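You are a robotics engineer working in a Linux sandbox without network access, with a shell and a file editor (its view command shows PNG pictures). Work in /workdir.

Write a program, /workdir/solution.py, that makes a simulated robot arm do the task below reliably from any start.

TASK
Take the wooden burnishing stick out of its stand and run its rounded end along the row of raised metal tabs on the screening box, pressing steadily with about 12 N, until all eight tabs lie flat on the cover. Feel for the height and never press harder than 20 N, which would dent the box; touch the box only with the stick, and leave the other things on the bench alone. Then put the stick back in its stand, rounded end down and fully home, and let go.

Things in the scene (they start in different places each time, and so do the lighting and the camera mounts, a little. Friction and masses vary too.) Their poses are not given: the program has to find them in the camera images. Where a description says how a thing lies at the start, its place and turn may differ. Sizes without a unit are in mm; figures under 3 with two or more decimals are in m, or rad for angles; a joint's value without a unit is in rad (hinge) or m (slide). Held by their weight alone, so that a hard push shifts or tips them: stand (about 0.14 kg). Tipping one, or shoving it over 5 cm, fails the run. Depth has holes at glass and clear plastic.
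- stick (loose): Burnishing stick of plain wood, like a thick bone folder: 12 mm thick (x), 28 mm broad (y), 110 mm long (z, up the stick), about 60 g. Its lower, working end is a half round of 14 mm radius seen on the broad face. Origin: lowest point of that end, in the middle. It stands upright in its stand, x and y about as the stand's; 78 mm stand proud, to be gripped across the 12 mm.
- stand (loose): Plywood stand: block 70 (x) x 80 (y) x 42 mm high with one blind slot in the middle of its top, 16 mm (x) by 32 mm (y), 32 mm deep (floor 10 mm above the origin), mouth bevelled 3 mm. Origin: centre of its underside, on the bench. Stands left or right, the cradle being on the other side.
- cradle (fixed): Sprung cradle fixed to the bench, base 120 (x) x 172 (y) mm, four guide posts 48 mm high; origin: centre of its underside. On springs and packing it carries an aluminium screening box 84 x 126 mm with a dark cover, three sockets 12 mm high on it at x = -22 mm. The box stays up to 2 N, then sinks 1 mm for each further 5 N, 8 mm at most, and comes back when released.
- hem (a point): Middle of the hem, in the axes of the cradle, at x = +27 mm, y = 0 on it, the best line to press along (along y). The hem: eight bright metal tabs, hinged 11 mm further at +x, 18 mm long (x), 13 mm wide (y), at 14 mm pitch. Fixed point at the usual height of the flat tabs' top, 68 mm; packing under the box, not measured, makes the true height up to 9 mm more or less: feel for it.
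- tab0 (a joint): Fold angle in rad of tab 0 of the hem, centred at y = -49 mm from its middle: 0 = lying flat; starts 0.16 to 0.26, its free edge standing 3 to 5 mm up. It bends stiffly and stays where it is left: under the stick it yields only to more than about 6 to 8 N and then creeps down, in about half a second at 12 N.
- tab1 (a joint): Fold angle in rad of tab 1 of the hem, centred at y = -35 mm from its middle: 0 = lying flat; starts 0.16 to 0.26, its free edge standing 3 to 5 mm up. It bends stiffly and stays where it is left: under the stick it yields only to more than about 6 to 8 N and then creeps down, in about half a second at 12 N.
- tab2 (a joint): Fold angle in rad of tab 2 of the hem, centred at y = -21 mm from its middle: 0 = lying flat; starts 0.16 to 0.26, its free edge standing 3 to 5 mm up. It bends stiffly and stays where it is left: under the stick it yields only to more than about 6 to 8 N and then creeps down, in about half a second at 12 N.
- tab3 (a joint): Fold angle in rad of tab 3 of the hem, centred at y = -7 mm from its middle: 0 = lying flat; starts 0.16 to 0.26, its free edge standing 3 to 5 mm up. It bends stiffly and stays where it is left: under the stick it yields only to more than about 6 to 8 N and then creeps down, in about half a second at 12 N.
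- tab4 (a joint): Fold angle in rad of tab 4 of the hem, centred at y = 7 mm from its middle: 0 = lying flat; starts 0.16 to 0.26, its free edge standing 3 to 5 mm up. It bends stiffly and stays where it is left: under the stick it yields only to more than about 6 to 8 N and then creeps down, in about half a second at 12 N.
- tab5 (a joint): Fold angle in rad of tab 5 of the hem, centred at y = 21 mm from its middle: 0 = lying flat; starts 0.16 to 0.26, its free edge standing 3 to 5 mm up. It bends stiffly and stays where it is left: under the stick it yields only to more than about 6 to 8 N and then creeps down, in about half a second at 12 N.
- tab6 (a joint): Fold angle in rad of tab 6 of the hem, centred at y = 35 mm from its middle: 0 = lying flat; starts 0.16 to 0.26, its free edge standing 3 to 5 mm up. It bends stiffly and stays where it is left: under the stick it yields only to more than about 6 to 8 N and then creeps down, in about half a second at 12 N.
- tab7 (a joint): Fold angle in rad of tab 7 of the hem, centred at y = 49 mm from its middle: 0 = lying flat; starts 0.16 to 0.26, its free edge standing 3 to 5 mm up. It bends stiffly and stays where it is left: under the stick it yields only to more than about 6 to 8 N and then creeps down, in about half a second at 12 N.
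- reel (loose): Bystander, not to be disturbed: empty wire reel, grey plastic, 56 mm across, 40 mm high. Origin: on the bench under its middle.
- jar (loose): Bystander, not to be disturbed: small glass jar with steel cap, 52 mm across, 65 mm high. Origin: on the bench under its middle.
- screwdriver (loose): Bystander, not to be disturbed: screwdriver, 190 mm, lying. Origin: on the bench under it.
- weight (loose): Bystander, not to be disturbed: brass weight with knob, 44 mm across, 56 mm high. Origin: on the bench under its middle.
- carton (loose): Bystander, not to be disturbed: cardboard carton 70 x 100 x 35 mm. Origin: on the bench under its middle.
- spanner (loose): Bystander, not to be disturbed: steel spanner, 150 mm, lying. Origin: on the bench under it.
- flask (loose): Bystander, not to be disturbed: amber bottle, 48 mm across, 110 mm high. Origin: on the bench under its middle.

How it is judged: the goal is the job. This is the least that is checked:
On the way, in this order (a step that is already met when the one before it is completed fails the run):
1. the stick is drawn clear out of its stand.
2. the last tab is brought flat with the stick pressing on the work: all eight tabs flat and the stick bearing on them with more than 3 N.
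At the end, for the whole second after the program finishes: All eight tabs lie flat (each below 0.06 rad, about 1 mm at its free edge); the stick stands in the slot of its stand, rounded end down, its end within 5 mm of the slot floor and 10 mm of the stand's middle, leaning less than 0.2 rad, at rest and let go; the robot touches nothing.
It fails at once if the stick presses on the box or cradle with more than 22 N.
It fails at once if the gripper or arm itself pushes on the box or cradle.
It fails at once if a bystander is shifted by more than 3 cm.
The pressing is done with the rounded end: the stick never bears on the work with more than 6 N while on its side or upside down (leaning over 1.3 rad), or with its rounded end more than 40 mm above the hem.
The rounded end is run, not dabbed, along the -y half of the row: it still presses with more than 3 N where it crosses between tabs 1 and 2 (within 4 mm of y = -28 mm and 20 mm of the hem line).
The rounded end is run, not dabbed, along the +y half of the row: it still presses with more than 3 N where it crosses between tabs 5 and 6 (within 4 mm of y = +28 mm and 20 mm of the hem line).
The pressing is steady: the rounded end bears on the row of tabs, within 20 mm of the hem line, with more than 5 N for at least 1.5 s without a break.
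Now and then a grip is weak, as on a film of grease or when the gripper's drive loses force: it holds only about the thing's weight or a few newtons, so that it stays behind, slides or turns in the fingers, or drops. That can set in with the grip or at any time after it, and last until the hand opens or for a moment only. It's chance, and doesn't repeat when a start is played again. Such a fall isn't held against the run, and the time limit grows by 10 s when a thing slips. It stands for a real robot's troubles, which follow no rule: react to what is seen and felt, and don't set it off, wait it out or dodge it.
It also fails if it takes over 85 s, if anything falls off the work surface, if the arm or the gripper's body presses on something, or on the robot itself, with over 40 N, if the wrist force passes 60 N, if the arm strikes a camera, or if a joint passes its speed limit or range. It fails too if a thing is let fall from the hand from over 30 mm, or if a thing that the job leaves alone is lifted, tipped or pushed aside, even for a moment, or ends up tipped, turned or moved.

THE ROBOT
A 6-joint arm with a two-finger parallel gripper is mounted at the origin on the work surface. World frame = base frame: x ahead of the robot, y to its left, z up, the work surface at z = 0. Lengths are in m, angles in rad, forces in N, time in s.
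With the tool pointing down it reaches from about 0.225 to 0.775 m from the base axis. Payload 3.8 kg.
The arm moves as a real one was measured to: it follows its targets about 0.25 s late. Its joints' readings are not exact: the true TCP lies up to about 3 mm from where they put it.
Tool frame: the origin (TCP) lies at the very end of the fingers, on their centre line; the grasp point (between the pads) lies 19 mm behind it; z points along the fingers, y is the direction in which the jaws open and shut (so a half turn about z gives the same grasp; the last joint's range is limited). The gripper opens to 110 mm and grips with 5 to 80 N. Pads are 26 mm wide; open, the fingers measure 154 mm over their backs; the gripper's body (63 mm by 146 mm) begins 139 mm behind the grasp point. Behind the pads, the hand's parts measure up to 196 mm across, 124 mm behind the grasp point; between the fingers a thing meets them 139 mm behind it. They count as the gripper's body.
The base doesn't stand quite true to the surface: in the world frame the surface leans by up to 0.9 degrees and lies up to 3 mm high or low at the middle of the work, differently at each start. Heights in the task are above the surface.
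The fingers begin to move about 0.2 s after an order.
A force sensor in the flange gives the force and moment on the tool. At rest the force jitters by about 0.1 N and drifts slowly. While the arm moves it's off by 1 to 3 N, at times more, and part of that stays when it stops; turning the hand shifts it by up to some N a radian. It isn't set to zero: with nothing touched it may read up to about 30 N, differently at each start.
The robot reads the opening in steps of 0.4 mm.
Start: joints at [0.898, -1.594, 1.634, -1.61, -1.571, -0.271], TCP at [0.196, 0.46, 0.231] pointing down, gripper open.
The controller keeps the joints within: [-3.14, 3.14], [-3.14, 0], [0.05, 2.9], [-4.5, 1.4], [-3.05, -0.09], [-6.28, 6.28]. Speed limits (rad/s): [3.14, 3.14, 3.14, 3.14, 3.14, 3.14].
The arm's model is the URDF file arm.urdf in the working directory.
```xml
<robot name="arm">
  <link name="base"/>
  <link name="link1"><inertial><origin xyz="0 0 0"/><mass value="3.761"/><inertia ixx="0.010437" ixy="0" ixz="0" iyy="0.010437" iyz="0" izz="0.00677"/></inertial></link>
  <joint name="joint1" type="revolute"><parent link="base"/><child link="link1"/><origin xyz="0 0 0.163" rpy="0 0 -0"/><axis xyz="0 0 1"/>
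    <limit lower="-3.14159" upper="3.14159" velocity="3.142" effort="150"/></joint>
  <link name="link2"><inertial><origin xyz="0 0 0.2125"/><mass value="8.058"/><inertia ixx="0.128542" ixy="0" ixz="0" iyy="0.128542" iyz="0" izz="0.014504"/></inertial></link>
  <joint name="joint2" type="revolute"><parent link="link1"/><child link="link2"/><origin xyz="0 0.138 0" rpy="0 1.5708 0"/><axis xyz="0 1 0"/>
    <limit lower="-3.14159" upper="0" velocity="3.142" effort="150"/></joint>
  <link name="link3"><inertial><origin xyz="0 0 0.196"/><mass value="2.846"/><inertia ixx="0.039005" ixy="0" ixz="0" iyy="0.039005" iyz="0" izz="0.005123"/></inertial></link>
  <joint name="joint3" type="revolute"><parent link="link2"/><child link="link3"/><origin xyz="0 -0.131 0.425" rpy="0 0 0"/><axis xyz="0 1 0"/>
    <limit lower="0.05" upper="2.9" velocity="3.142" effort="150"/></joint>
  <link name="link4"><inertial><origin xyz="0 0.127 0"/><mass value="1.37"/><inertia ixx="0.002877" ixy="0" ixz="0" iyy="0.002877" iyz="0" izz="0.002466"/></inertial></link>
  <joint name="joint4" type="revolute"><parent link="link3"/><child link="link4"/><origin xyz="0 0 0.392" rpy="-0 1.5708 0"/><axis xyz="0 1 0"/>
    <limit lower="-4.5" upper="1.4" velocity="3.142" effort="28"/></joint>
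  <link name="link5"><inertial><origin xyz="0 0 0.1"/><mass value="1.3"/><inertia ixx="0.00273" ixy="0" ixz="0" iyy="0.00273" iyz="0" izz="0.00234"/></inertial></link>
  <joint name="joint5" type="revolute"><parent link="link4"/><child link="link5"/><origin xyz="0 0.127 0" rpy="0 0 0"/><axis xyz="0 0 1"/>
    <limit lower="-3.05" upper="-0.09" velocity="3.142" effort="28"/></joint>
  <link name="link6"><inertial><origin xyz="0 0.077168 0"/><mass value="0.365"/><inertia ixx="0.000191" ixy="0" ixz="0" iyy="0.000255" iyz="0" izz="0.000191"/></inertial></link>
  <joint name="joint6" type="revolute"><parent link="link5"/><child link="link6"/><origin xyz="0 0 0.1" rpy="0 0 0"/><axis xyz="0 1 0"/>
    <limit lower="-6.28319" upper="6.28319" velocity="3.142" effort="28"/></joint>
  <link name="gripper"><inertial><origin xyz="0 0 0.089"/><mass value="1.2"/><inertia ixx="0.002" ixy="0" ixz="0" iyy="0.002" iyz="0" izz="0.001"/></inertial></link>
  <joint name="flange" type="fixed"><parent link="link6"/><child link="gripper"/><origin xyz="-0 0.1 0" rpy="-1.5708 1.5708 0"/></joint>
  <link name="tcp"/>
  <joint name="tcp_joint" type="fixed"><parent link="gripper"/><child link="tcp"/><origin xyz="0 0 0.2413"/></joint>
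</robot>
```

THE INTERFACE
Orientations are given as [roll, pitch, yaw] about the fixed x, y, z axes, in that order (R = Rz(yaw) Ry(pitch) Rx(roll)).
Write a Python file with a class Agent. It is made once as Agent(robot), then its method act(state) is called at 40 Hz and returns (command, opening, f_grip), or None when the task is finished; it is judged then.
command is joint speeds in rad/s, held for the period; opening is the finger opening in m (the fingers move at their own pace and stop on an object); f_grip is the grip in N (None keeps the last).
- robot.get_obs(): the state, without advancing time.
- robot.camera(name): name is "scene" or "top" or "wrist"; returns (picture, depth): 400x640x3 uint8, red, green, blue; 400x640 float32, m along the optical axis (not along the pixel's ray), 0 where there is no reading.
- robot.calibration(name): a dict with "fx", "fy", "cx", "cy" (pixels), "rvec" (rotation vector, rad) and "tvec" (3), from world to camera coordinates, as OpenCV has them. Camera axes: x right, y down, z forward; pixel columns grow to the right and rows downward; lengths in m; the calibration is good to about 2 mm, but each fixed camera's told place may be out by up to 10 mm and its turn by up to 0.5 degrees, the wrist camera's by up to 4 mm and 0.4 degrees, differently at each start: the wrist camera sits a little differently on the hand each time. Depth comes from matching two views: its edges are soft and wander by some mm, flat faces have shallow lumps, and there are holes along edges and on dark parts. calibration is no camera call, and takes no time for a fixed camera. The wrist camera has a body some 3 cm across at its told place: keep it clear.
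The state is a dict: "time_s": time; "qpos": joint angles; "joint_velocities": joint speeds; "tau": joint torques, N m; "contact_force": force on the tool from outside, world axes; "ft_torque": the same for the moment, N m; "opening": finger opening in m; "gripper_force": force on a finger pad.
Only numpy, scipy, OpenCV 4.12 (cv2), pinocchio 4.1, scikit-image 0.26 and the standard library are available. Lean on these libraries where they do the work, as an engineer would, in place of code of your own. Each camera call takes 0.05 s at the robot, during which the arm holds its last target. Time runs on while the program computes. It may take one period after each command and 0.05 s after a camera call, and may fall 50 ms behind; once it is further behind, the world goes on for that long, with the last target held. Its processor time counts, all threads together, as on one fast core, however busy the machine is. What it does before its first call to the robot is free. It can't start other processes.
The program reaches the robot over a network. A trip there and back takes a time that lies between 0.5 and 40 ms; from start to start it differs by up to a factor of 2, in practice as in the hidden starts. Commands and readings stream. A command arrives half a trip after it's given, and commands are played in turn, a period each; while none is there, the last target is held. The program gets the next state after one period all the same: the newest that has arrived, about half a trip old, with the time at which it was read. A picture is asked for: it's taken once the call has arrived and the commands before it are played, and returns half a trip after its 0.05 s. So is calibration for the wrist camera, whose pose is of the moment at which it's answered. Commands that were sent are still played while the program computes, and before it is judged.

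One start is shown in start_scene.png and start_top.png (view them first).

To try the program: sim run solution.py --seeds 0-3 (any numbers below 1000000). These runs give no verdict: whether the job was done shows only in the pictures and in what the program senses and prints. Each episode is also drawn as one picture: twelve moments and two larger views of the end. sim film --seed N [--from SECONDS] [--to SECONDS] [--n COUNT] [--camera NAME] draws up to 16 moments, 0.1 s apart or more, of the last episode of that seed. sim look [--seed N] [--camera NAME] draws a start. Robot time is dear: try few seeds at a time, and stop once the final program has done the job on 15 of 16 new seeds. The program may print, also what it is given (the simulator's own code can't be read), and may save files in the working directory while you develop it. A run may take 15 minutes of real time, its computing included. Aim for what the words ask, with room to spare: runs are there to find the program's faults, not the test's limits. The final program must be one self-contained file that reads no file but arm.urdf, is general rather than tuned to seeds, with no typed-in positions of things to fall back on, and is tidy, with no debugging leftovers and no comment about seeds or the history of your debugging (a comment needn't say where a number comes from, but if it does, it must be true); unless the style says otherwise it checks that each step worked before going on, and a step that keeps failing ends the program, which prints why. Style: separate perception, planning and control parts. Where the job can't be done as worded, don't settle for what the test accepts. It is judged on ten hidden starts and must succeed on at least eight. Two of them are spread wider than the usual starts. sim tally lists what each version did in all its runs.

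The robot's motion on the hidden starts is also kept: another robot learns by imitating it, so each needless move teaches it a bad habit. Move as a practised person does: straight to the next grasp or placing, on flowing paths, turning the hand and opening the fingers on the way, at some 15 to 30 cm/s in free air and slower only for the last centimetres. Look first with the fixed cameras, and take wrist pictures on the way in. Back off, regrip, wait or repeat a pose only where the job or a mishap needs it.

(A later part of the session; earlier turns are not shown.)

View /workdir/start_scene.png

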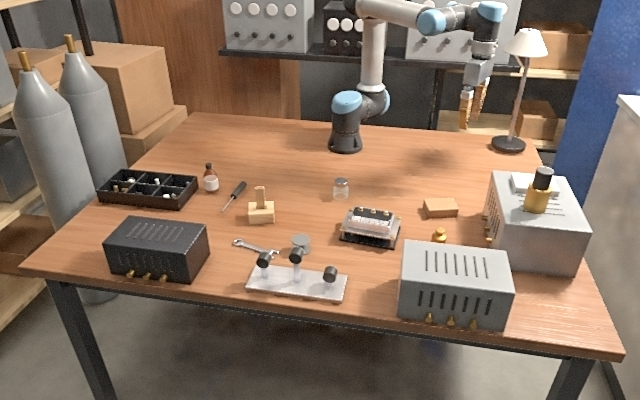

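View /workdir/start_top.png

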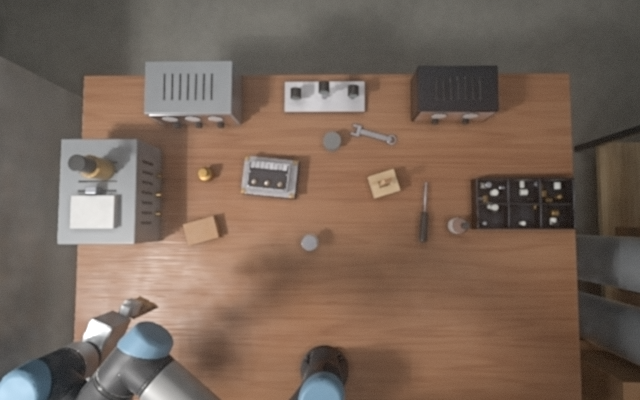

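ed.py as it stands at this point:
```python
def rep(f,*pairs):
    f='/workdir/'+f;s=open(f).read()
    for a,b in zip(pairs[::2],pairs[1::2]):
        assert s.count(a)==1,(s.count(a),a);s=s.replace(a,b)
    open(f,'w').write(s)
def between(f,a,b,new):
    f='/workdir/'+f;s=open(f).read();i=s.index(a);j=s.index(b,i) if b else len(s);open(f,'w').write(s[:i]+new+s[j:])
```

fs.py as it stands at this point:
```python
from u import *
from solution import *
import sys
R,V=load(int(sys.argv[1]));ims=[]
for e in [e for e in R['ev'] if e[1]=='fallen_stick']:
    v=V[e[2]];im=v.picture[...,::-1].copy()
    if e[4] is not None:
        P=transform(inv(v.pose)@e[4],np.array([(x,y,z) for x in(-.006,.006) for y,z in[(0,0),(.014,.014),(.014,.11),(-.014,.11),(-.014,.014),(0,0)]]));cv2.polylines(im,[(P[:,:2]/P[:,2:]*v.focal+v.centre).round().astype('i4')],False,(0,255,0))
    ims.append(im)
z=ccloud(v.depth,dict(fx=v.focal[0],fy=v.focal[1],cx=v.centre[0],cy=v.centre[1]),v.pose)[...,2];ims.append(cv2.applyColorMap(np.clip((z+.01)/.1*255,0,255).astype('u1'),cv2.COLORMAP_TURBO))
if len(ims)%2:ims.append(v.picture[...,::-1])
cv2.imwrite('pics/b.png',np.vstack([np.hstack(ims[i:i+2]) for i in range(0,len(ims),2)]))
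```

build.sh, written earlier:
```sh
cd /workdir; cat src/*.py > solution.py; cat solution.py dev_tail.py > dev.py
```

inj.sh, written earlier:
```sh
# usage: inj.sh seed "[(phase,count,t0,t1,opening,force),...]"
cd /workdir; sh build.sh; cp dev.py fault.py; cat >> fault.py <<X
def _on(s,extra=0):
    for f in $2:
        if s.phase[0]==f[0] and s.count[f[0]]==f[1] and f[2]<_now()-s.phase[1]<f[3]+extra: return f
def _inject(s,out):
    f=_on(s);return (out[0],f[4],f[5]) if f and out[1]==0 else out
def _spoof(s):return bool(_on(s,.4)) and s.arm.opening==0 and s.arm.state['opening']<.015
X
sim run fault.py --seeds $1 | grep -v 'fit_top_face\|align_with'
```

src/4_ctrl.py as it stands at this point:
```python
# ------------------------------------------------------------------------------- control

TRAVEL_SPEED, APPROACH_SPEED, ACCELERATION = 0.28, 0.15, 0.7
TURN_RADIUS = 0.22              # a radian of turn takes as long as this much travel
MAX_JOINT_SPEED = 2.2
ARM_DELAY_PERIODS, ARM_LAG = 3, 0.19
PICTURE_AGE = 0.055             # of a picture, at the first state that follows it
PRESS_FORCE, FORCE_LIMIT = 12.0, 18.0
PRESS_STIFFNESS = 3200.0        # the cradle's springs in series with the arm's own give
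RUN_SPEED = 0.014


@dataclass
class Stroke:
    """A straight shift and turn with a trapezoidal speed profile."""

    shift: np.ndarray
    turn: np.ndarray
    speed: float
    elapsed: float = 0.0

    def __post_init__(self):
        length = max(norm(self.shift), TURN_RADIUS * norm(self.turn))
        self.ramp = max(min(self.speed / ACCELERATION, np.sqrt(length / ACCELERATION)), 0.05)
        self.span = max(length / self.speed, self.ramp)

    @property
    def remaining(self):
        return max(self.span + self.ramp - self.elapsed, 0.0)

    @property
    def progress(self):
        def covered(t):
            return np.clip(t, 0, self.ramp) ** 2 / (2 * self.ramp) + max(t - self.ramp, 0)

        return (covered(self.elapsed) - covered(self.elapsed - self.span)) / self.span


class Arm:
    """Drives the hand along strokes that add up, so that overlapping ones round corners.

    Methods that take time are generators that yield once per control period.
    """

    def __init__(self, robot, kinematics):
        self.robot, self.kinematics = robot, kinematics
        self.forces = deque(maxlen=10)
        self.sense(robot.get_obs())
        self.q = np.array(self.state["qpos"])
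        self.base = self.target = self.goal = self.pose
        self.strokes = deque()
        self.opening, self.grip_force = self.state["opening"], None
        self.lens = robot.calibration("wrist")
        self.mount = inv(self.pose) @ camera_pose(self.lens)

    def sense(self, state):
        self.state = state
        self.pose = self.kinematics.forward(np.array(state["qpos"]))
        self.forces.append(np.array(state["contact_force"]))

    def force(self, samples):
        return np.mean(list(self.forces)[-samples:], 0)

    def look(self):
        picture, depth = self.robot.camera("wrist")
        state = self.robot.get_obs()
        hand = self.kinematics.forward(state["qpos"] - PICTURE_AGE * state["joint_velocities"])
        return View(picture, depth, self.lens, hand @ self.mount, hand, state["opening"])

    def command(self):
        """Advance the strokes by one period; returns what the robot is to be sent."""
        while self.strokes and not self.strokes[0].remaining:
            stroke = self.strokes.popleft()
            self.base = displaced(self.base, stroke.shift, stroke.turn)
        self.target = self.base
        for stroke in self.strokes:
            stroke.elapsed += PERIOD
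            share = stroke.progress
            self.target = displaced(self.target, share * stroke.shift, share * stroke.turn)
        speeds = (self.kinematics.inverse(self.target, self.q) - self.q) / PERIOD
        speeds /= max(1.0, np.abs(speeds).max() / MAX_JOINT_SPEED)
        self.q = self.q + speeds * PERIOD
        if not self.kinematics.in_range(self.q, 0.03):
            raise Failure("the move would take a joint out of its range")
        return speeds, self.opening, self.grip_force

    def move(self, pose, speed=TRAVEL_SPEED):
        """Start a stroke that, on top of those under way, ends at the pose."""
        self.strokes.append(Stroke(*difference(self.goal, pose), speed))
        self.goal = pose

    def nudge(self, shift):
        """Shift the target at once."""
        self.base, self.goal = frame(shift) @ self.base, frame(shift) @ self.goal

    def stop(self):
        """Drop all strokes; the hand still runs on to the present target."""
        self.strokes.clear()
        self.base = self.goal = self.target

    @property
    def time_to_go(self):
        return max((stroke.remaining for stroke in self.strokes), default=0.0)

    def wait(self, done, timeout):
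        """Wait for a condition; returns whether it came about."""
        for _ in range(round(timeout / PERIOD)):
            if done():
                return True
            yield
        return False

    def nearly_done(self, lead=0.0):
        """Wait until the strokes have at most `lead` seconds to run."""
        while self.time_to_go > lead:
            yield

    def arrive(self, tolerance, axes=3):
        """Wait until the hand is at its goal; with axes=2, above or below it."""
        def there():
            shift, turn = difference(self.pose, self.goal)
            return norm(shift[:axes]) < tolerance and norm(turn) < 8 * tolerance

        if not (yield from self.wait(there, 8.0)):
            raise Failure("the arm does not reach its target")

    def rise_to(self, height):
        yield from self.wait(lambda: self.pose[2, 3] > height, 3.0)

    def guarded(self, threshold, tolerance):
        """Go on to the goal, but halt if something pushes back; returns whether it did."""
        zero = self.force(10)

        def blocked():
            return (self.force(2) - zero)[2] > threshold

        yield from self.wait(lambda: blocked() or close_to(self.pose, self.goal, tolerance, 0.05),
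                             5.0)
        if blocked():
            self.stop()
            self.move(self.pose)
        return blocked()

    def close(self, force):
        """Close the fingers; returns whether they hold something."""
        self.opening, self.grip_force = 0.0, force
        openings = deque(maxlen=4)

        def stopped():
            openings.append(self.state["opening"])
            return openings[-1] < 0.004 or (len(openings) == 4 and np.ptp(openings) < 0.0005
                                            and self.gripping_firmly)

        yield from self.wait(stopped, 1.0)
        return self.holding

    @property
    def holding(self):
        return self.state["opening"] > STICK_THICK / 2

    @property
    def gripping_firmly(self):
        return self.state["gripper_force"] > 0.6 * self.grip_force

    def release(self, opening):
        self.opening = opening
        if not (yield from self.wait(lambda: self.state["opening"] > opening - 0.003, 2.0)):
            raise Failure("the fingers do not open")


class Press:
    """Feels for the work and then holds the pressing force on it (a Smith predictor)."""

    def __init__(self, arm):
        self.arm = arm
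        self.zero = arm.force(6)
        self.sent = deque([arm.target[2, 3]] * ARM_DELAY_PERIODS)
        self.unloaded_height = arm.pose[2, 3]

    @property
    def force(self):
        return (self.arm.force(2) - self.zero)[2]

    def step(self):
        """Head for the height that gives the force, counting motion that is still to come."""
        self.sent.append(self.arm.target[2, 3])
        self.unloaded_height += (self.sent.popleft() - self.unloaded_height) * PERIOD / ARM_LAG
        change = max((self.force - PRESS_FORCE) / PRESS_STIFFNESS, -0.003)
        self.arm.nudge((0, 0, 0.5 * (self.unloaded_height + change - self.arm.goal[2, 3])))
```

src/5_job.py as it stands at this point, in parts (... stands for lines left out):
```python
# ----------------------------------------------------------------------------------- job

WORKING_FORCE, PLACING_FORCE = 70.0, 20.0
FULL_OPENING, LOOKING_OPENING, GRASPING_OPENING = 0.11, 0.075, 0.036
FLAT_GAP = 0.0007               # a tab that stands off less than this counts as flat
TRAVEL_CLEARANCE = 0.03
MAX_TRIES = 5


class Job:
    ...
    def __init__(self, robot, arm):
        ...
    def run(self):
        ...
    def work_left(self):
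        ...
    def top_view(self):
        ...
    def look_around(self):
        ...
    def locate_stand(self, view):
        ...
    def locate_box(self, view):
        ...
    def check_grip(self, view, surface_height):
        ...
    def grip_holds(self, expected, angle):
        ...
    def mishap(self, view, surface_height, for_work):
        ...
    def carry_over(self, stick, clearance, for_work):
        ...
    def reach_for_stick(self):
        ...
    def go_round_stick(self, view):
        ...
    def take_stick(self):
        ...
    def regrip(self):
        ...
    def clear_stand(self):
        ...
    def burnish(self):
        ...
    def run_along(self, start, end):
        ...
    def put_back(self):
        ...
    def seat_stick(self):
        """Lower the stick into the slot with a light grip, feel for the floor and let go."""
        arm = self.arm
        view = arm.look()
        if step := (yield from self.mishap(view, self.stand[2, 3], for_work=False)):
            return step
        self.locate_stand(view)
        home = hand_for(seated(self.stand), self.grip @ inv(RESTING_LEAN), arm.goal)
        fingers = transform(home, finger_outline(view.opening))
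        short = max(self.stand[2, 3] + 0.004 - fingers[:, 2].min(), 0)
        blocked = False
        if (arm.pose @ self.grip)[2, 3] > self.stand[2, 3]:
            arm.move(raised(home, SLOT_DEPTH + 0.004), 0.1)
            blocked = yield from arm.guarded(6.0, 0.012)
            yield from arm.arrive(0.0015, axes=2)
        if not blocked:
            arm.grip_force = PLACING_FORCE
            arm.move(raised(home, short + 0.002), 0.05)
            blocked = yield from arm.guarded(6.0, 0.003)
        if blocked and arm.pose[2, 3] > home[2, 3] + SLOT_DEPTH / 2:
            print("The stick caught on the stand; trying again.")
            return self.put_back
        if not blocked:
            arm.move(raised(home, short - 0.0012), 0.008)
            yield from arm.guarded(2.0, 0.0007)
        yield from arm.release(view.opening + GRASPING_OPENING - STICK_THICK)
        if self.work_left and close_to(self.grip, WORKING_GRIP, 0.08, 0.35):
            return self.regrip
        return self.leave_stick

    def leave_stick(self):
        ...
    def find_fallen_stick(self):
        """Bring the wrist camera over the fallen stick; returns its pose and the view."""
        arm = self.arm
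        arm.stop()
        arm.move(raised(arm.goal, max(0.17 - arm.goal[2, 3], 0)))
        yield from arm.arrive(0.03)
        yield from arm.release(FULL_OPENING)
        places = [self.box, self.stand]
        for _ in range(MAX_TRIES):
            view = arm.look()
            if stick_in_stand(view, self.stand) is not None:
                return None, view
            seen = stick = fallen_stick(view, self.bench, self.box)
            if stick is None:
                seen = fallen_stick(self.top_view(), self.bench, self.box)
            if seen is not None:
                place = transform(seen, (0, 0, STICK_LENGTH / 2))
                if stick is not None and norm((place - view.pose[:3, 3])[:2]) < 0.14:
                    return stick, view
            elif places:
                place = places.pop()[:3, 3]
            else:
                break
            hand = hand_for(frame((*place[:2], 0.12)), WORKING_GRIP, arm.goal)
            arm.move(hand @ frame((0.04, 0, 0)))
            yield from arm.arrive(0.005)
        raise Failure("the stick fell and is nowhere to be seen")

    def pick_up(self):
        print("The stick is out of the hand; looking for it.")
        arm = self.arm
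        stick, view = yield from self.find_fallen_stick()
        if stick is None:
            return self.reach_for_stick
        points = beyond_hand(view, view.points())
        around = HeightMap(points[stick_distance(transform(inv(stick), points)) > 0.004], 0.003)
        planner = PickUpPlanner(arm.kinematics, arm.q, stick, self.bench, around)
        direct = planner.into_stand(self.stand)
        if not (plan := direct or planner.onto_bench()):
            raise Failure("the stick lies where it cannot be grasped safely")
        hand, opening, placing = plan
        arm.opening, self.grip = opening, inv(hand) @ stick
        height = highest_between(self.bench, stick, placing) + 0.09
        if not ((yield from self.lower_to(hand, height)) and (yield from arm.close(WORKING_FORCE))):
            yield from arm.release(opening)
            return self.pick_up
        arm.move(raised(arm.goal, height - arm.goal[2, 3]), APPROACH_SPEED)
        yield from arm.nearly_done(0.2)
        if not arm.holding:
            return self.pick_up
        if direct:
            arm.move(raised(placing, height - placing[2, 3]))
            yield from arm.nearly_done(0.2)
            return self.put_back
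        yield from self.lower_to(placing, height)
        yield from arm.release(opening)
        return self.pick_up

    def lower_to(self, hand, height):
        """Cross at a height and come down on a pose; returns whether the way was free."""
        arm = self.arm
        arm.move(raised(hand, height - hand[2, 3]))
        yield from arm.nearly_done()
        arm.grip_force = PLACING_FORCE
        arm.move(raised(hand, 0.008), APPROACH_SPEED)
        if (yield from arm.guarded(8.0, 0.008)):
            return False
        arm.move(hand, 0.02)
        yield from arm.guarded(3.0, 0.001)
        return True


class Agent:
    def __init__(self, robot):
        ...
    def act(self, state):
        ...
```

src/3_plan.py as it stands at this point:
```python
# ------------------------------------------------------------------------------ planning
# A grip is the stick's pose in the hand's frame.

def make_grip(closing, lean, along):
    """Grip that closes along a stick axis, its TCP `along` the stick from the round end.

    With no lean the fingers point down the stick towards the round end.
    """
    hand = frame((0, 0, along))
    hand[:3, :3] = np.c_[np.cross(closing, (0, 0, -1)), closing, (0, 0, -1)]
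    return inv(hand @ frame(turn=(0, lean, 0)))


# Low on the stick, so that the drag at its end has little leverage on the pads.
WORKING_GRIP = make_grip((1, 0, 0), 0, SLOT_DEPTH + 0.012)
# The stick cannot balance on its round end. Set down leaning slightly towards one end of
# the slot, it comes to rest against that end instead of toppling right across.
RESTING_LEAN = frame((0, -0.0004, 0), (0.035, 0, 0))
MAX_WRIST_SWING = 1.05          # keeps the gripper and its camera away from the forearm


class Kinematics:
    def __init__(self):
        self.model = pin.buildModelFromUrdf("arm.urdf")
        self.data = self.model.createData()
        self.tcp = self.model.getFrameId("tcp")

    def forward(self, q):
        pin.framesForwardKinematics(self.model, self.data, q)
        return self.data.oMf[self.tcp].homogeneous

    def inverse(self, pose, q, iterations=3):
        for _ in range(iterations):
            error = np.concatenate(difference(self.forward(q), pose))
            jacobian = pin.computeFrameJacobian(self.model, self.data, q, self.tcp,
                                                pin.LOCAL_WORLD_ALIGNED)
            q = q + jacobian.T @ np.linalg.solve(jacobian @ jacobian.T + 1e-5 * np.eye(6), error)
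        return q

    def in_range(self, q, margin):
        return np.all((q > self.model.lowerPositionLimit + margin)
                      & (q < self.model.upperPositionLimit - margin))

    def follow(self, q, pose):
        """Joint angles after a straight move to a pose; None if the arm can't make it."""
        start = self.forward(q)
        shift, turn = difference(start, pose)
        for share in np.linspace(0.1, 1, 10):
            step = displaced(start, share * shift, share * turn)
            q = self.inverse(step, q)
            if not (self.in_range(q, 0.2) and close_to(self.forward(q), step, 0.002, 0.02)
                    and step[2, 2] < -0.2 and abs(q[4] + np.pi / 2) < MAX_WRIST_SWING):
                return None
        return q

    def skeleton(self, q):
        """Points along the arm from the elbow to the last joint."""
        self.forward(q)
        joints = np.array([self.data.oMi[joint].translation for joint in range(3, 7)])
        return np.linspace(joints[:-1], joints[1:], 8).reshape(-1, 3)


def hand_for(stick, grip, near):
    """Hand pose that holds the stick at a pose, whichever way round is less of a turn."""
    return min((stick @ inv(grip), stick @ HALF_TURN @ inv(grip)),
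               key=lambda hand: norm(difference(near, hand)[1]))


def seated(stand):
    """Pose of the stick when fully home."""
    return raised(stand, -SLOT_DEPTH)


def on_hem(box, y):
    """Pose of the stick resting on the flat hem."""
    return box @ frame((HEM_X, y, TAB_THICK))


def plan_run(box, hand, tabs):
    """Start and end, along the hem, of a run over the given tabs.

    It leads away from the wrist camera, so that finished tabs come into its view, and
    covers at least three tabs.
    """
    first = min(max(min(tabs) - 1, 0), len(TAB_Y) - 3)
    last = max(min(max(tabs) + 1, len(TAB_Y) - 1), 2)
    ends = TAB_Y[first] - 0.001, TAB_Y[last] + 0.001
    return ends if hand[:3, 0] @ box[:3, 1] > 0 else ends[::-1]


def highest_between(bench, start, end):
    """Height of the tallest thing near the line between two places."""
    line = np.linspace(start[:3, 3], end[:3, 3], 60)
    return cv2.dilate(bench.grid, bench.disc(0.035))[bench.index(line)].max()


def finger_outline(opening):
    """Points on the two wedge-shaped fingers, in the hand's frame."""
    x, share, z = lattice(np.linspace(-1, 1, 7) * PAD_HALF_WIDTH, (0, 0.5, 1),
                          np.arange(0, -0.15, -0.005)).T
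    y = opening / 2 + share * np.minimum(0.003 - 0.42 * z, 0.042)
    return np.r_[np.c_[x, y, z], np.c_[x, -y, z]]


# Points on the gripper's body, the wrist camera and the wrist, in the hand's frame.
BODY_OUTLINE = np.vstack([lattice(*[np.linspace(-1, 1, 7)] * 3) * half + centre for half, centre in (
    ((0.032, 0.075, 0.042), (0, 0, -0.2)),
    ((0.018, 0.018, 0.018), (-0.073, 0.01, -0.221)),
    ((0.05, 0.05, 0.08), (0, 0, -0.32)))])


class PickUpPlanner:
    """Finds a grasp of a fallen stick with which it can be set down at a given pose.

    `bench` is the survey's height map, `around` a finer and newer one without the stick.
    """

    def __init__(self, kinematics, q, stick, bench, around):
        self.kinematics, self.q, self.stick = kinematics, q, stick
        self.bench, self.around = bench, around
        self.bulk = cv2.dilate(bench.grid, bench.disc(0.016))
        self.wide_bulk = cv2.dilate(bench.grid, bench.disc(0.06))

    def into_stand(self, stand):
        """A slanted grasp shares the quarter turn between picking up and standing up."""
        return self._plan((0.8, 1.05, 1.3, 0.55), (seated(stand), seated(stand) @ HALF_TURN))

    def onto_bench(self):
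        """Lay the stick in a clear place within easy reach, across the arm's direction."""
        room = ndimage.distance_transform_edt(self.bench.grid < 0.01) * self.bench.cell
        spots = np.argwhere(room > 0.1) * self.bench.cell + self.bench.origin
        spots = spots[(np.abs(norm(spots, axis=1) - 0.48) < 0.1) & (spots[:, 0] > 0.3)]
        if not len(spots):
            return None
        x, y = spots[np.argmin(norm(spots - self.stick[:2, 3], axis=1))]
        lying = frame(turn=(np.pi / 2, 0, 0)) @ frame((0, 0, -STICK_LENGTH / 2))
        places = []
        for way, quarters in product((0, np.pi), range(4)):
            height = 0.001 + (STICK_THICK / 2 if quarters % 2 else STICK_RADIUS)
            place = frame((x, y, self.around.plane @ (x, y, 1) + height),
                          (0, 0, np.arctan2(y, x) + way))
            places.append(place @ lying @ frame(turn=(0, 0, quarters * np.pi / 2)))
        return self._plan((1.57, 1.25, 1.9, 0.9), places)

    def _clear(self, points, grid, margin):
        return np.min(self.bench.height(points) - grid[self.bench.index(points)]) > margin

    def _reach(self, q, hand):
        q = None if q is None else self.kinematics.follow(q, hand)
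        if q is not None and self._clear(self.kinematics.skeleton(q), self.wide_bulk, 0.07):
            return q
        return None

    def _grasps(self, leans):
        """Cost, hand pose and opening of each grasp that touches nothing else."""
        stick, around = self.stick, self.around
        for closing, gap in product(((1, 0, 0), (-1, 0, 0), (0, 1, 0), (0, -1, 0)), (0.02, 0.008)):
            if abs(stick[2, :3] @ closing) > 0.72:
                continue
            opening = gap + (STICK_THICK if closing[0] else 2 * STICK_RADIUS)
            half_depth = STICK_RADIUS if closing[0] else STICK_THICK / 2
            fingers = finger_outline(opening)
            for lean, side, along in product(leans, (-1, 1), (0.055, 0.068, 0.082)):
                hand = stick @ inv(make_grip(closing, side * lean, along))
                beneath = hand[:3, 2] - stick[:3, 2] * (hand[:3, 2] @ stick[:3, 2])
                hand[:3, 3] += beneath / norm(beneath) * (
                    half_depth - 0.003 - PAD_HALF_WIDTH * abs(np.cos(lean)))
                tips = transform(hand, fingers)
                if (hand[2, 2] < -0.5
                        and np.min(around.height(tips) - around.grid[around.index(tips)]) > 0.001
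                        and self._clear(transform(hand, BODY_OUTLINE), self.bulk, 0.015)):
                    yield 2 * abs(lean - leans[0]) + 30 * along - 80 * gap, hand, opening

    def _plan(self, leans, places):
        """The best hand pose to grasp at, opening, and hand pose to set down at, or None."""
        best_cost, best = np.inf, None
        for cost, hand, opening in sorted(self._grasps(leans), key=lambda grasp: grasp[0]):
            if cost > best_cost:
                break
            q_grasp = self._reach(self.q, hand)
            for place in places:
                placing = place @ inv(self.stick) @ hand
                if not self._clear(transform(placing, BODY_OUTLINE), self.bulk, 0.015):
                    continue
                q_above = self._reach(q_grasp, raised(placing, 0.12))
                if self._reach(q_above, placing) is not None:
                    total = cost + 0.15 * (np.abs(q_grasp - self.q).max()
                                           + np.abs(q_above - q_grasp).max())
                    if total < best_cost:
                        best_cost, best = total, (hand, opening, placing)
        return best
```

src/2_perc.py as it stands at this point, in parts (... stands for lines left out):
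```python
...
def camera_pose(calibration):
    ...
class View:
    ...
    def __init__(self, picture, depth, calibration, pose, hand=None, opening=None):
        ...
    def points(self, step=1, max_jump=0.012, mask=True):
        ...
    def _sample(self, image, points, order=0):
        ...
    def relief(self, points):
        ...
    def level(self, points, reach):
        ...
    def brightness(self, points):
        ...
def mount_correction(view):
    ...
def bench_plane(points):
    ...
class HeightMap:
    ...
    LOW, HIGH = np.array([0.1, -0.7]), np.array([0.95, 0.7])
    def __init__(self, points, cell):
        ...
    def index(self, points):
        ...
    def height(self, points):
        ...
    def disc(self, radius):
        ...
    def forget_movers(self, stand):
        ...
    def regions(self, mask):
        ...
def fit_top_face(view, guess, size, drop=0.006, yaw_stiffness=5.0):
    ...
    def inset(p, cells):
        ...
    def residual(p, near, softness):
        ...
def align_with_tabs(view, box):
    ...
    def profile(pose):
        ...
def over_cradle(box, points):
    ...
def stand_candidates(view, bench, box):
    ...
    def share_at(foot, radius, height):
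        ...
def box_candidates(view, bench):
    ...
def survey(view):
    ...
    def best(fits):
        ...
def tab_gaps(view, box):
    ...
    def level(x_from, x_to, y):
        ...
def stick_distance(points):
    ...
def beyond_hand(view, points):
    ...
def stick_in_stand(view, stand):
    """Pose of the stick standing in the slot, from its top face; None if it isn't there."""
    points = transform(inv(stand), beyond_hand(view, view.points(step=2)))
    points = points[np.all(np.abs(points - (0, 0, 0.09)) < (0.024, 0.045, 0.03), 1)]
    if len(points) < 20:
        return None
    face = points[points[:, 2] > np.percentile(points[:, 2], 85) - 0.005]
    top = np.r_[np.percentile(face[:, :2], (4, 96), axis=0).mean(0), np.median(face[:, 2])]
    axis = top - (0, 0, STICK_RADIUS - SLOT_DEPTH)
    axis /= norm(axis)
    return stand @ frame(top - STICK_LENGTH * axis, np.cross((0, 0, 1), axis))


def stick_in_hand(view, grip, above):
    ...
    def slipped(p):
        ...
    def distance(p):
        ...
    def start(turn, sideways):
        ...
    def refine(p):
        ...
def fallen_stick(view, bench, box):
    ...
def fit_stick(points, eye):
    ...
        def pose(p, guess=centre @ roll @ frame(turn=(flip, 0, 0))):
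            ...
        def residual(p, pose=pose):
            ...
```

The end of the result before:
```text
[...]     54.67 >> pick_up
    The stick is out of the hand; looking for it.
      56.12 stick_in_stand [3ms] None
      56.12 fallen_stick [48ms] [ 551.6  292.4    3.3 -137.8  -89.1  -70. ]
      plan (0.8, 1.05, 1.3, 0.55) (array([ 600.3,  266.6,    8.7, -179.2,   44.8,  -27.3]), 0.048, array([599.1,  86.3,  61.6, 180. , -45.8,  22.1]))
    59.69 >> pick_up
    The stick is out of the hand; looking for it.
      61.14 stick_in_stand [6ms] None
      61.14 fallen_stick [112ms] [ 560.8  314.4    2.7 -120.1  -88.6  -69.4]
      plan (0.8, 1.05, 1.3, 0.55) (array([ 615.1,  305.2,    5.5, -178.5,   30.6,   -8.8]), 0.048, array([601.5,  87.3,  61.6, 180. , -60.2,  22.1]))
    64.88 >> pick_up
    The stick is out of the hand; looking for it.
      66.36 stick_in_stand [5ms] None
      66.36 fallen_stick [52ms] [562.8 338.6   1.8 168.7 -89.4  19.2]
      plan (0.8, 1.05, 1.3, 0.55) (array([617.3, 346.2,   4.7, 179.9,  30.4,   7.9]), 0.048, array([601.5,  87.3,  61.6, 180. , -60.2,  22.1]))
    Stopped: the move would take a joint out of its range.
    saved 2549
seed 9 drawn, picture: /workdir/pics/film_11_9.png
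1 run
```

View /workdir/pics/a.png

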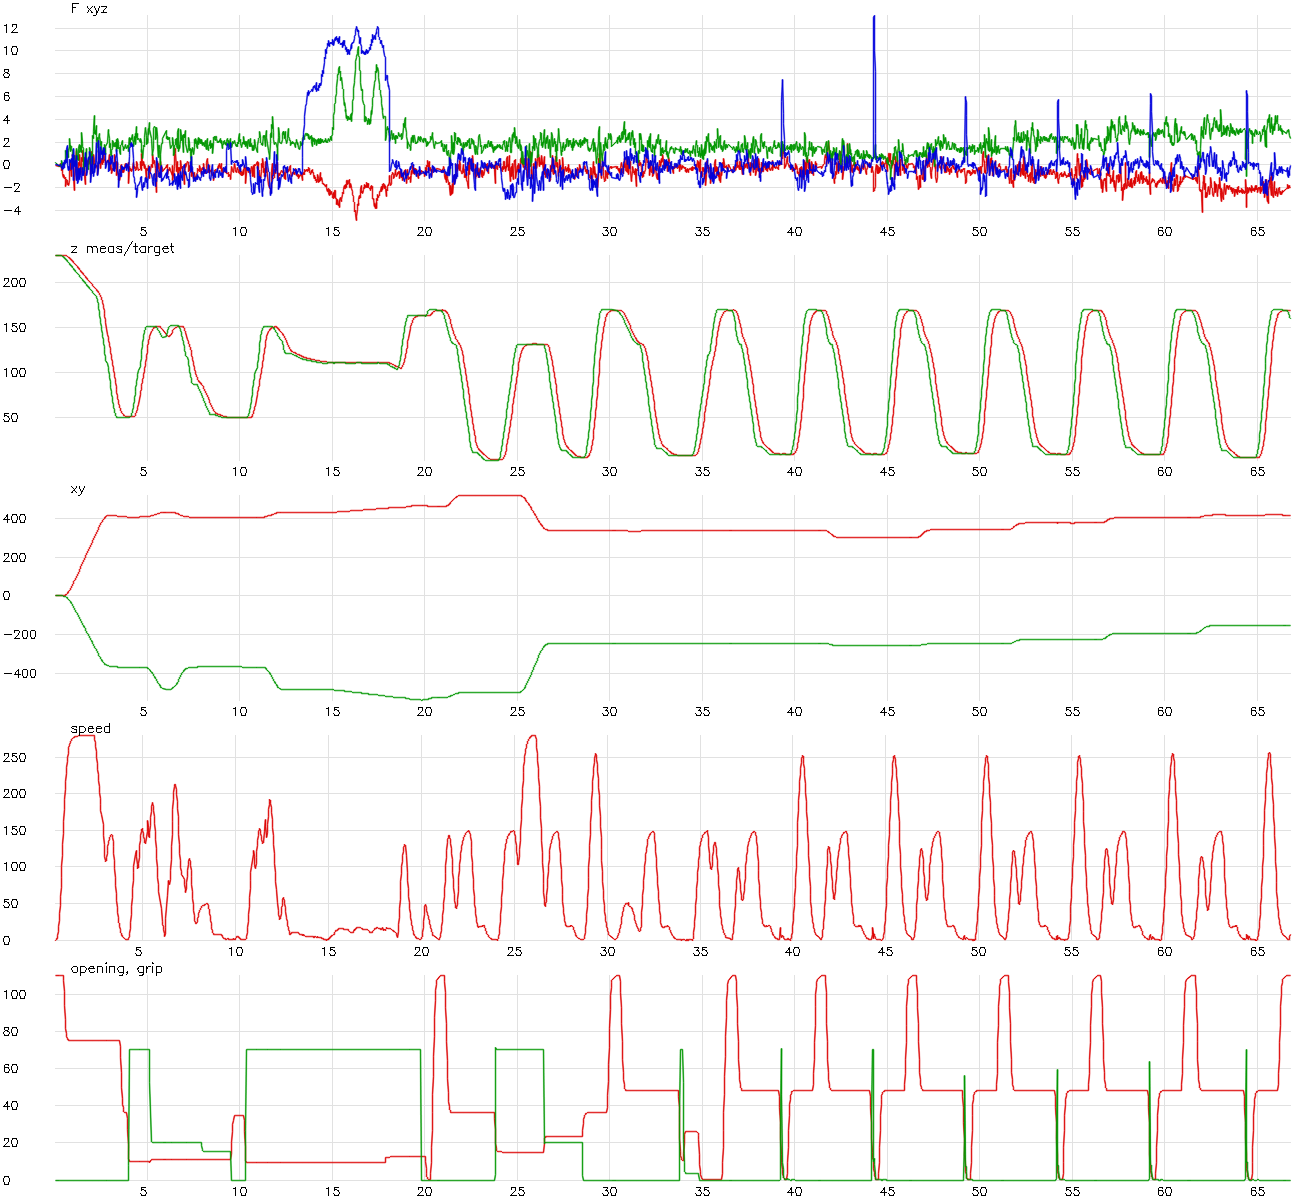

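```bash
cd /workdir; python - <<'E'
from ed import *
rep('src/4_ctrl.py','    def nudge(','''    def move_towards(self, pose):
        """Like move, but only as far as the arm can reach."""
        shift, turn = difference(self.goal, pose)
        for share in np.linspace(1, 0.1, 10):
            nearer = displaced(self.goal, share * shift, share * turn)
            if self.kinematics.follow(self.q, nearer) is not None:
                self.move(nearer)
                return

    def nudge(''')
rep('src/5_job.py','arm.move(raised(arm.goal, max(0.17','arm.move_towards(raised(arm.goal, max(0.17','arm.move(hand @ frame((0.04','arm.move_towards(hand @ frame((0.04',
'''        if not ((yield from self.lower_to(hand, height)) and (yield from arm.close(WORKING_FORCE))):
''','''        # The fingertips splay under a hard grip and would squeeze the stick out.
        if not ((yield from self.lower_to(hand, height, planner.room_to_feel(hand, opening)))
                and (yield from arm.close(LIGHT_FORCE))):
''','''        arm.opening, self.grip = opening, inv(hand) @ stick
''','''        arm.opening = opening
''','''        arm.move(raised(arm.goal, height - arm.goal[2, 3]), APPROACH_SPEED)
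''','''        self.grip = inv(arm.pose) @ stick
        arm.move(raised(arm.goal, height - arm.goal[2, 3]), APPROACH_SPEED)
''','def lower_to(self, hand, height):','def lower_to(self, hand, height, further=0.0):','''        arm.grip_force = PLACING_FORCE
        arm.move(raised(hand, 0.008), APPROACH_SPEED)
        if (yield from arm.guarded(8.0, 0.008)):
            return False
        arm.move(hand, 0.02)
        yield from arm.guarded(3.0, 0.001)
''','''        arm.move(raised(hand, 0.004), APPROACH_SPEED)
        if (yield from arm.guarded(8.0, 0.003)):
            return False
        arm.move(raised(hand, -further), 0.008)
        if (yield from arm.guarded(2.5, 0.001)):
            arm.nudge((0, 0, 0.0005))
''',"places = [self.box, self.stand]","places = sorted((self.box, self.stand), key=lambda p: -norm((p - arm.pose)[:2, 3]))")
s=open('src/5_job.py').read().replace('PLACING_FORCE','LIGHT_FORCE');open('src/5_job.py','w').write(s)
rep('src/3_plan.py','(0.8, 1.05, 1.3, 0.55)','(1.0, 0.8, 1.25, 0.55)','    def _clear(','''    def room_to_feel(self, hand, opening):
        """How far below a grasp the fingertips may feel for the bench: only if it is bare."""
        tips = transform(hand, finger_outline(opening))
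        beneath = self.around.grid[self.around.index(tips)]
        bare = (beneath < 0.003) | (self.around.height(tips) - beneath > 0.008)
        return 0.005 if bare.all() else 0.0

    def _clear(''')
E
sh inj.sh 9 "[('run_along',1,5,20,.0128,5)]"; sh inj.sh 10 "[('put_back',1,0,.3,.02,5)]"; python fs.py -1
```

View /workdir/pics/b.png

```text
seed 9: ran (15.85 s, 0.25 s of it while the program computed)
  peaks (forces smoothed over 0.04 s; joint_speed as a share of its limit): {'wrist_N': 14.44, 'joint_speed': 0.3}
  printed:
      0.02 mount_correction [26ms] [0.9 2.  1.1]
    0.02 >> reach_for_stick
      2.75 stick_in_stand [8ms] [ -0.2  -0.3 -32.1  -1.1   0.8  -0. ]
    2.75 >> take_stick
      4.50 stick_in_hand [6ms] [ 0.   0.4 -0.7 -0.8 -0.   0. ] [ 0.   0.4 -0.7 -0.8 -0.   0. ]
    4.50 >> burnish
      5.12 stick_in_hand [5ms] [ 0.  -0.  -0.9 -1.  -0.   0. ] [ 0.  -0.4 -0.2 -0.2 -0.   0. ]
      5.83 stick_in_hand [7ms] [ 0.   0.3 -0.6 -0.9 -0.   0. ] [ 0.   0.3  0.3  0.1 -0.   0. ]
    6.47 >> run_along
      12.75 tab_gaps [0ms] [  nan   nan   nan  3.01 -0.22  0.1   0.1  -0.05]
      12.75 stick_in_hand [4ms] None None
    The grip has given way; taking the stick back to its stand.
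    13.43 >> put_back
      13.45 stick_in_hand [2ms] None None
    13.70 >> pick_up
    The stick is out of the hand; looking for it.
      14.28 stick_in_stand [4ms] None
      14.28 fallen_stick [68ms] [676.6 -18.    7.7  87.2 -62.9  32.8]
      plan (1.0, 0.8, 1.25, 0.55) None
      plan (1.57, 1.25, 1.9, 0.9) None
    Stopped: the stick lies where it cannot be grasped safely.
    saved 545
seed 9 drawn, picture: /workdir/pics/film_12_9.png
1 run
seed 10: ran (31.9 s, 0.29 s of it while the program computed)
  peaks (forces smoothed over 0.04 s; joint_speed as a share of its limit): {'wrist_N': 13.96, 'joint_speed': 0.38}
  printed:
      0.01 mount_correction [23ms] [-1.2 -2.2 -1.8]
    0.01 >> reach_for_stick
      3.47 stick_in_stand [8ms] [  0.1   0.1 -32.4   0.2  -0.4  -0. ]
    3.47 >> take_stick
      5.19 stick_in_hand [6ms] [ 0.  -0.7  0.1 -0.8 -0.   0. ] [ 0.  -0.7  0.1 -0.8 -0.   0. ]
    5.19 >> burnish
      6.96 stick_in_hand [3ms] [ 0.  -0.9 -0.  -0.9 -0.   0. ] [ 0.  -0.2 -0.1 -0.  -0.   0. ]
      7.65 stick_in_hand [7ms] [ 0.  -0.8  0.1 -0.9 -0.   0. ] [ 0.   0.1  0.1 -0.1 -0.   0. ]
    8.30 >> run_along
      18.48 tab_gaps [4ms] [-0.39 -0.01 -0.48 -0.39 -0.08 -0.03 -0.13 -0.05]
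      18.48 stick_in_hand [8ms] [ 0.  -0.6  0.1 -0.8 -0.   0. ] [ 0.   0.2  0.   0.1 -0.   0. ]
    18.48 >> put_back
      18.84 stick_in_hand [4ms] [  0.   -3.1 -25.   -1.3  -0.    0. ] [  0.   -2.1 -25.2  -0.5  -0.    0. ]
    19.21 >> pick_up
    The stick is out of the hand; looking for it.
      19.96 stick_in_stand [3ms] None
      19.96 fallen_stick [56ms] [537.2 -53.6   6.2  60.7 -88.  -35.8]
      plan (1.0, 0.8, 1.25, 0.55) (array([ 487.4,  -76.8,   11.1,  177.9,   31.7, -156.2]), 0.048, array([ 464. , -253.2,   65. , -180. ,  -57.3, -161.7]))
    26.71 >> put_back
    27.03 >> seat_stick
      27.03 stick_in_hand [6ms] [  0.3 -43.1  17.3   0.  -58.7 -90.1] [ 1.1  0.   4.1  0.  -1.4 -0. ]
    29.61 >> leave_stick
      30.46 stick_in_stand [4ms] [  0.8  -1.  -35.6  -3.2  -2.6   0.1]
    Done: all tabs are flat and the stick is home.
    saved 1179
seed 10 drawn, picture: /workdir/pics/film_13_10.png
1 run
```

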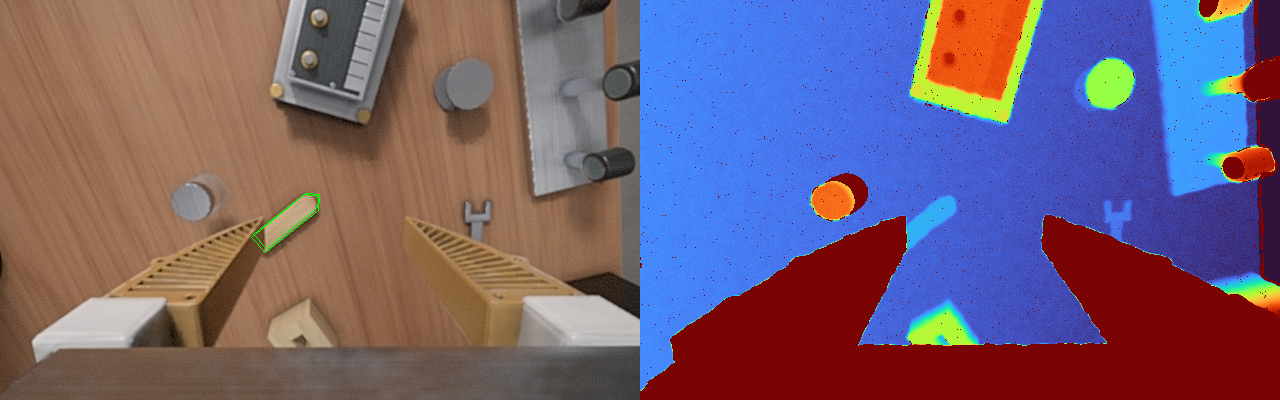

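```bash
cd /workdir; python fs.py -2; python - <<'E'
from ed import *
rep('src/2_perc.py','np.percentile(points[:, 2], 85) - 0.005','np.percentile(points[:, 2], 95) - 0.004')
E
sh build.sh; sim run dev.py --seeds 11-14 | grep -v 'fit_top_face\|align_with' | cut -c1-120
```

View /workdir/pics/b.png

```text
seed 11: ran (24.2 s, 0.07 s of it while the program computed)
  peaks (forces smoothed over 0.04 s; joint_speed as a share of its limit): {'wrist_N': 13.77, 'joint_speed': 0.24}
  printed:
      0.02 mount_correction [27ms] [-2.1  1.6 -1. ]
    0.02 >> reach_for_stick
      3.41 stick_in_stand [8ms] [ -0.3   0.2 -32.3   0.7   1.1   0. ]
    3.41 >> take_stick
      5.16 stick_in_hand [4ms] [ 0.   0.9 -1.2  0.1 -0.   0. ] [ 0.   0.9 -1.2  0.1 -0.   0. ]
    5.16 >> burnish
      6.29 stick_in_hand [6ms] [ 0.   1.3 -1.5  0.3 -0.   0. ] [ 0.   0.4 -0.3  0.2 -0.   0. ]
      7.02 stick_in_hand [6ms] [ 0.   0.2 -1.1 -0.4 -0.   0. ] [ 0.  -1.   0.4 -0.7 -0.   0. ]
    7.69 >> run_along
      17.87 tab_gaps [4ms] [ 0.08  0.31  0.11 -0.13  0.15  0.29 -0.08  0.14]
      17.87 stick_in_hand [4ms] [ 0.   0.3 -1.4 -0.3 -0.   0. ] [ 0.   0.1 -0.3  0.1 -0.   0. ]
    17.87 >> put_back
      18.69 stick_in_hand [5ms] [ 0.   0.5 -1.5 -0.2 -0.   0. ] [ 0.   0.2 -0.   0.1 -0.   0. ]
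    19.39 >> seat_stick
      19.39 stick_in_hand [4ms] [ 0.   0.9 -1.2 -0.1 -0.   0. ] [ 0.   0.4  0.2  0.1 -0.   0. ]
    21.92 >> leave_stick
      22.82 stick_in_stand [8ms] [  0.1   1.  -32.4   3.8  -0.2  -0. ]
    Done: all tabs are flat and the stick is home.
    saved 883
seed 12: ran (24.45 s, 0.1 s of it while the program computed)
  peaks (forces smoothed over 0.04 s; joint_speed as a share of its limit): {'wrist_N': 15.91, 'joint_speed': 0.23}
  printed:
      0.01 mount_correction [23ms] [ 1.9 -0.   2.5]
    0.01 >> reach_for_stick
      2.26 stick_in_stand [4ms] [  0.1  -0.2 -31.8  -0.9  -0.4   0. ]
    2.26 >> take_stick
      3.98 stick_in_hand [6ms] [ 0.   1.3 -0.9  0.4 -0.   0. ] [ 0.   1.3 -0.9  0.4 -0.   0. ]
    3.98 >> burnish
      5.56 stick_in_hand [3ms] [ 0.   1.  -0.9  0.1 -0.   0. ] [ 0.  -0.3 -0.1 -0.2 -0.   0. ]
      6.25 stick_in_hand [6ms] [ 0.   1.5 -0.9  0.6 -0.   0. ] [ 0.   0.6  0.1  0.4 -0.   0. ]
    6.84 >> run_along
      17.09 tab_gaps [0ms] [ 0.11 -0.16  0.03  0.21  0.08  0.23 -0.34  0.34]
      17.09 stick_in_hand [5ms] [ 0.   1.5 -1.2  0.6 -0.   0. ] [ 0.  -0.  -0.3  0.1 -0.   0. ]
    17.09 >> put_back
      19.00 stick_in_hand [3ms] [ 0.   1.2 -0.6  0.4 -0.   0. ] [ 0.  -0.3  0.6 -0.3 -0.   0. ]
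    19.69 >> seat_stick
      19.69 stick_in_hand [7ms] [ 0.   1.2 -0.8  0.4 -0.   0. ] [ 0.   0.  -0.2  0.1 -0.   0. ]
    22.18 >> leave_stick
      23.08 stick_in_stand [4ms] [  0.3  -0.6 -31.9  -2.7  -1.1   0. ]
    Done: all tabs are flat and the stick is home.
    saved 897
seed 13: ran (23.74 s, 0.07 s of it while the program computed)
  peaks (forces smoothed over 0.04 s; joint_speed as a share of its limit): {'wrist_N': 14.74, 'joint_speed': 0.23}
  printed:
      0.02 mount_correction [29ms] [0.8 2.5 2. ]
    0.02 >> reach_for_stick
      2.28 stick_in_stand [8ms] [ -0.   -0.1 -32.2  -0.4   0.2  -0. ]
    2.28 >> take_stick
      4.13 stick_in_hand [8ms] [ 0.   2.1 -0.9  0.  -0.   0. ] [ 0.   2.1 -0.9  0.  -0.   0. ]
    4.13 >> burnish
      5.23 stick_in_hand [8ms] [ 0.   2.1 -1.1 -0.  -0.   0. ] [ 0.   0.1 -0.3 -0.  -0.   0. ]
      5.93 stick_in_hand [7ms] [ 0.   2.  -1.  -0.1 -0.   0. ] [ 0.  -0.1  0.1 -0.  -0.   0. ]
    6.56 >> run_along
      16.83 tab_gaps [4ms] [ 0.17 -0.16 -0.28 -0.12 -0.26 -0.28 -0.1  -0.22]
      16.83 stick_in_hand [4ms] [ 0.   1.7 -1.1 -0.2 -0.   0. ] [ 0.  -0.3 -0.  -0.1 -0.   0. ]
    16.83 >> put_back
      18.27 stick_in_hand [6ms] [ 0.   1.3 -1.1 -0.6 -0.   0. ] [ 0.  -0.3 -0.1 -0.4 -0.   0. ]
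    18.98 >> seat_stick
      18.98 stick_in_hand [4ms] [ 0.   2.3 -1.1  0.1 -0.   0. ] [ 0.   1.   0.   0.7 -0.   0. ]
    21.46 >> leave_stick
      22.36 stick_in_stand [8ms] [ -0.2  -0.8 -32.2  -3.1   0.8  -0. ]
    Done: all tabs are flat and the stick is home.
    saved 864
seed 14: ran (23.35 s, 0.14 s of it while the program computed)
  peaks (forces smoothed over 0.04 s; joint_speed as a share of its limit): {'wrist_N': 15.42, 'joint_speed': 0.31}
  printed:
      0.01 mount_correction [22ms] [-0.7  1.1  0.8]
    0.01 >> reach_for_stick
      2.39 stick_in_stand [8ms] [ -0.1   0.3 -32.1   1.2   0.5   0. ]
    2.39 >> take_stick
      4.16 stick_in_hand [4ms] [ 0.   1.1 -1.2  0.  -0.   0. ] [ 0.   1.1 -1.2  0.  -0.   0. ]
    4.16 >> burnish
      5.08 stick_in_hand [4ms] [ 0.   1.5 -0.9  0.4 -0.   0. ] [ 0.   0.4  0.3  0.4 -0.   0. ]
      5.78 stick_in_hand [6ms] [ 0.   1.3 -1.1  0.1 -0.   0. ] [ 0.  -0.2 -0.1 -0.3 -0.   0. ]
    6.42 >> run_along
      16.72 tab_gaps [4ms] [ 0.25 -0.09  0.05  0.35 -0.02  0.01 -0.29  0.22]
      16.72 stick_in_hand [4ms] [ 0.   1.3 -1.3  0.1 -0.   0. ] [ 0.  -0.  -0.2  0.  -0.   0. ]
    16.72 >> put_back
      17.83 stick_in_hand [4ms] [ 0.   1.2 -1.   0.2 -0.   0. ] [ 0.  -0.1  0.3  0.  -0.   0. ]
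    18.55 >> seat_stick
      18.55 stick_in_hand [5ms] [ 0.   1.  -1.1 -0.1 -0.   0. ] [ 0.  -0.2 -0.1 -0.2 -0.   0. ]
    21.05 >> leave_stick
      21.93 stick_in_stand [8ms] [ -0.3   0.9 -32.1   3.6   1.1   0. ]
    Done: all tabs are flat and the stick is home.
    saved 849
seed 11 drawn, picture: /workdir/pics/film_17_11.png
seed 12 drawn, picture: /workdir/pics/film_17_12.png
seed 13 drawn, picture: /workdir/pics/film_17_13.png
seed 14 drawn, picture: /workdir/pics/film_17_14.png
4 run
```

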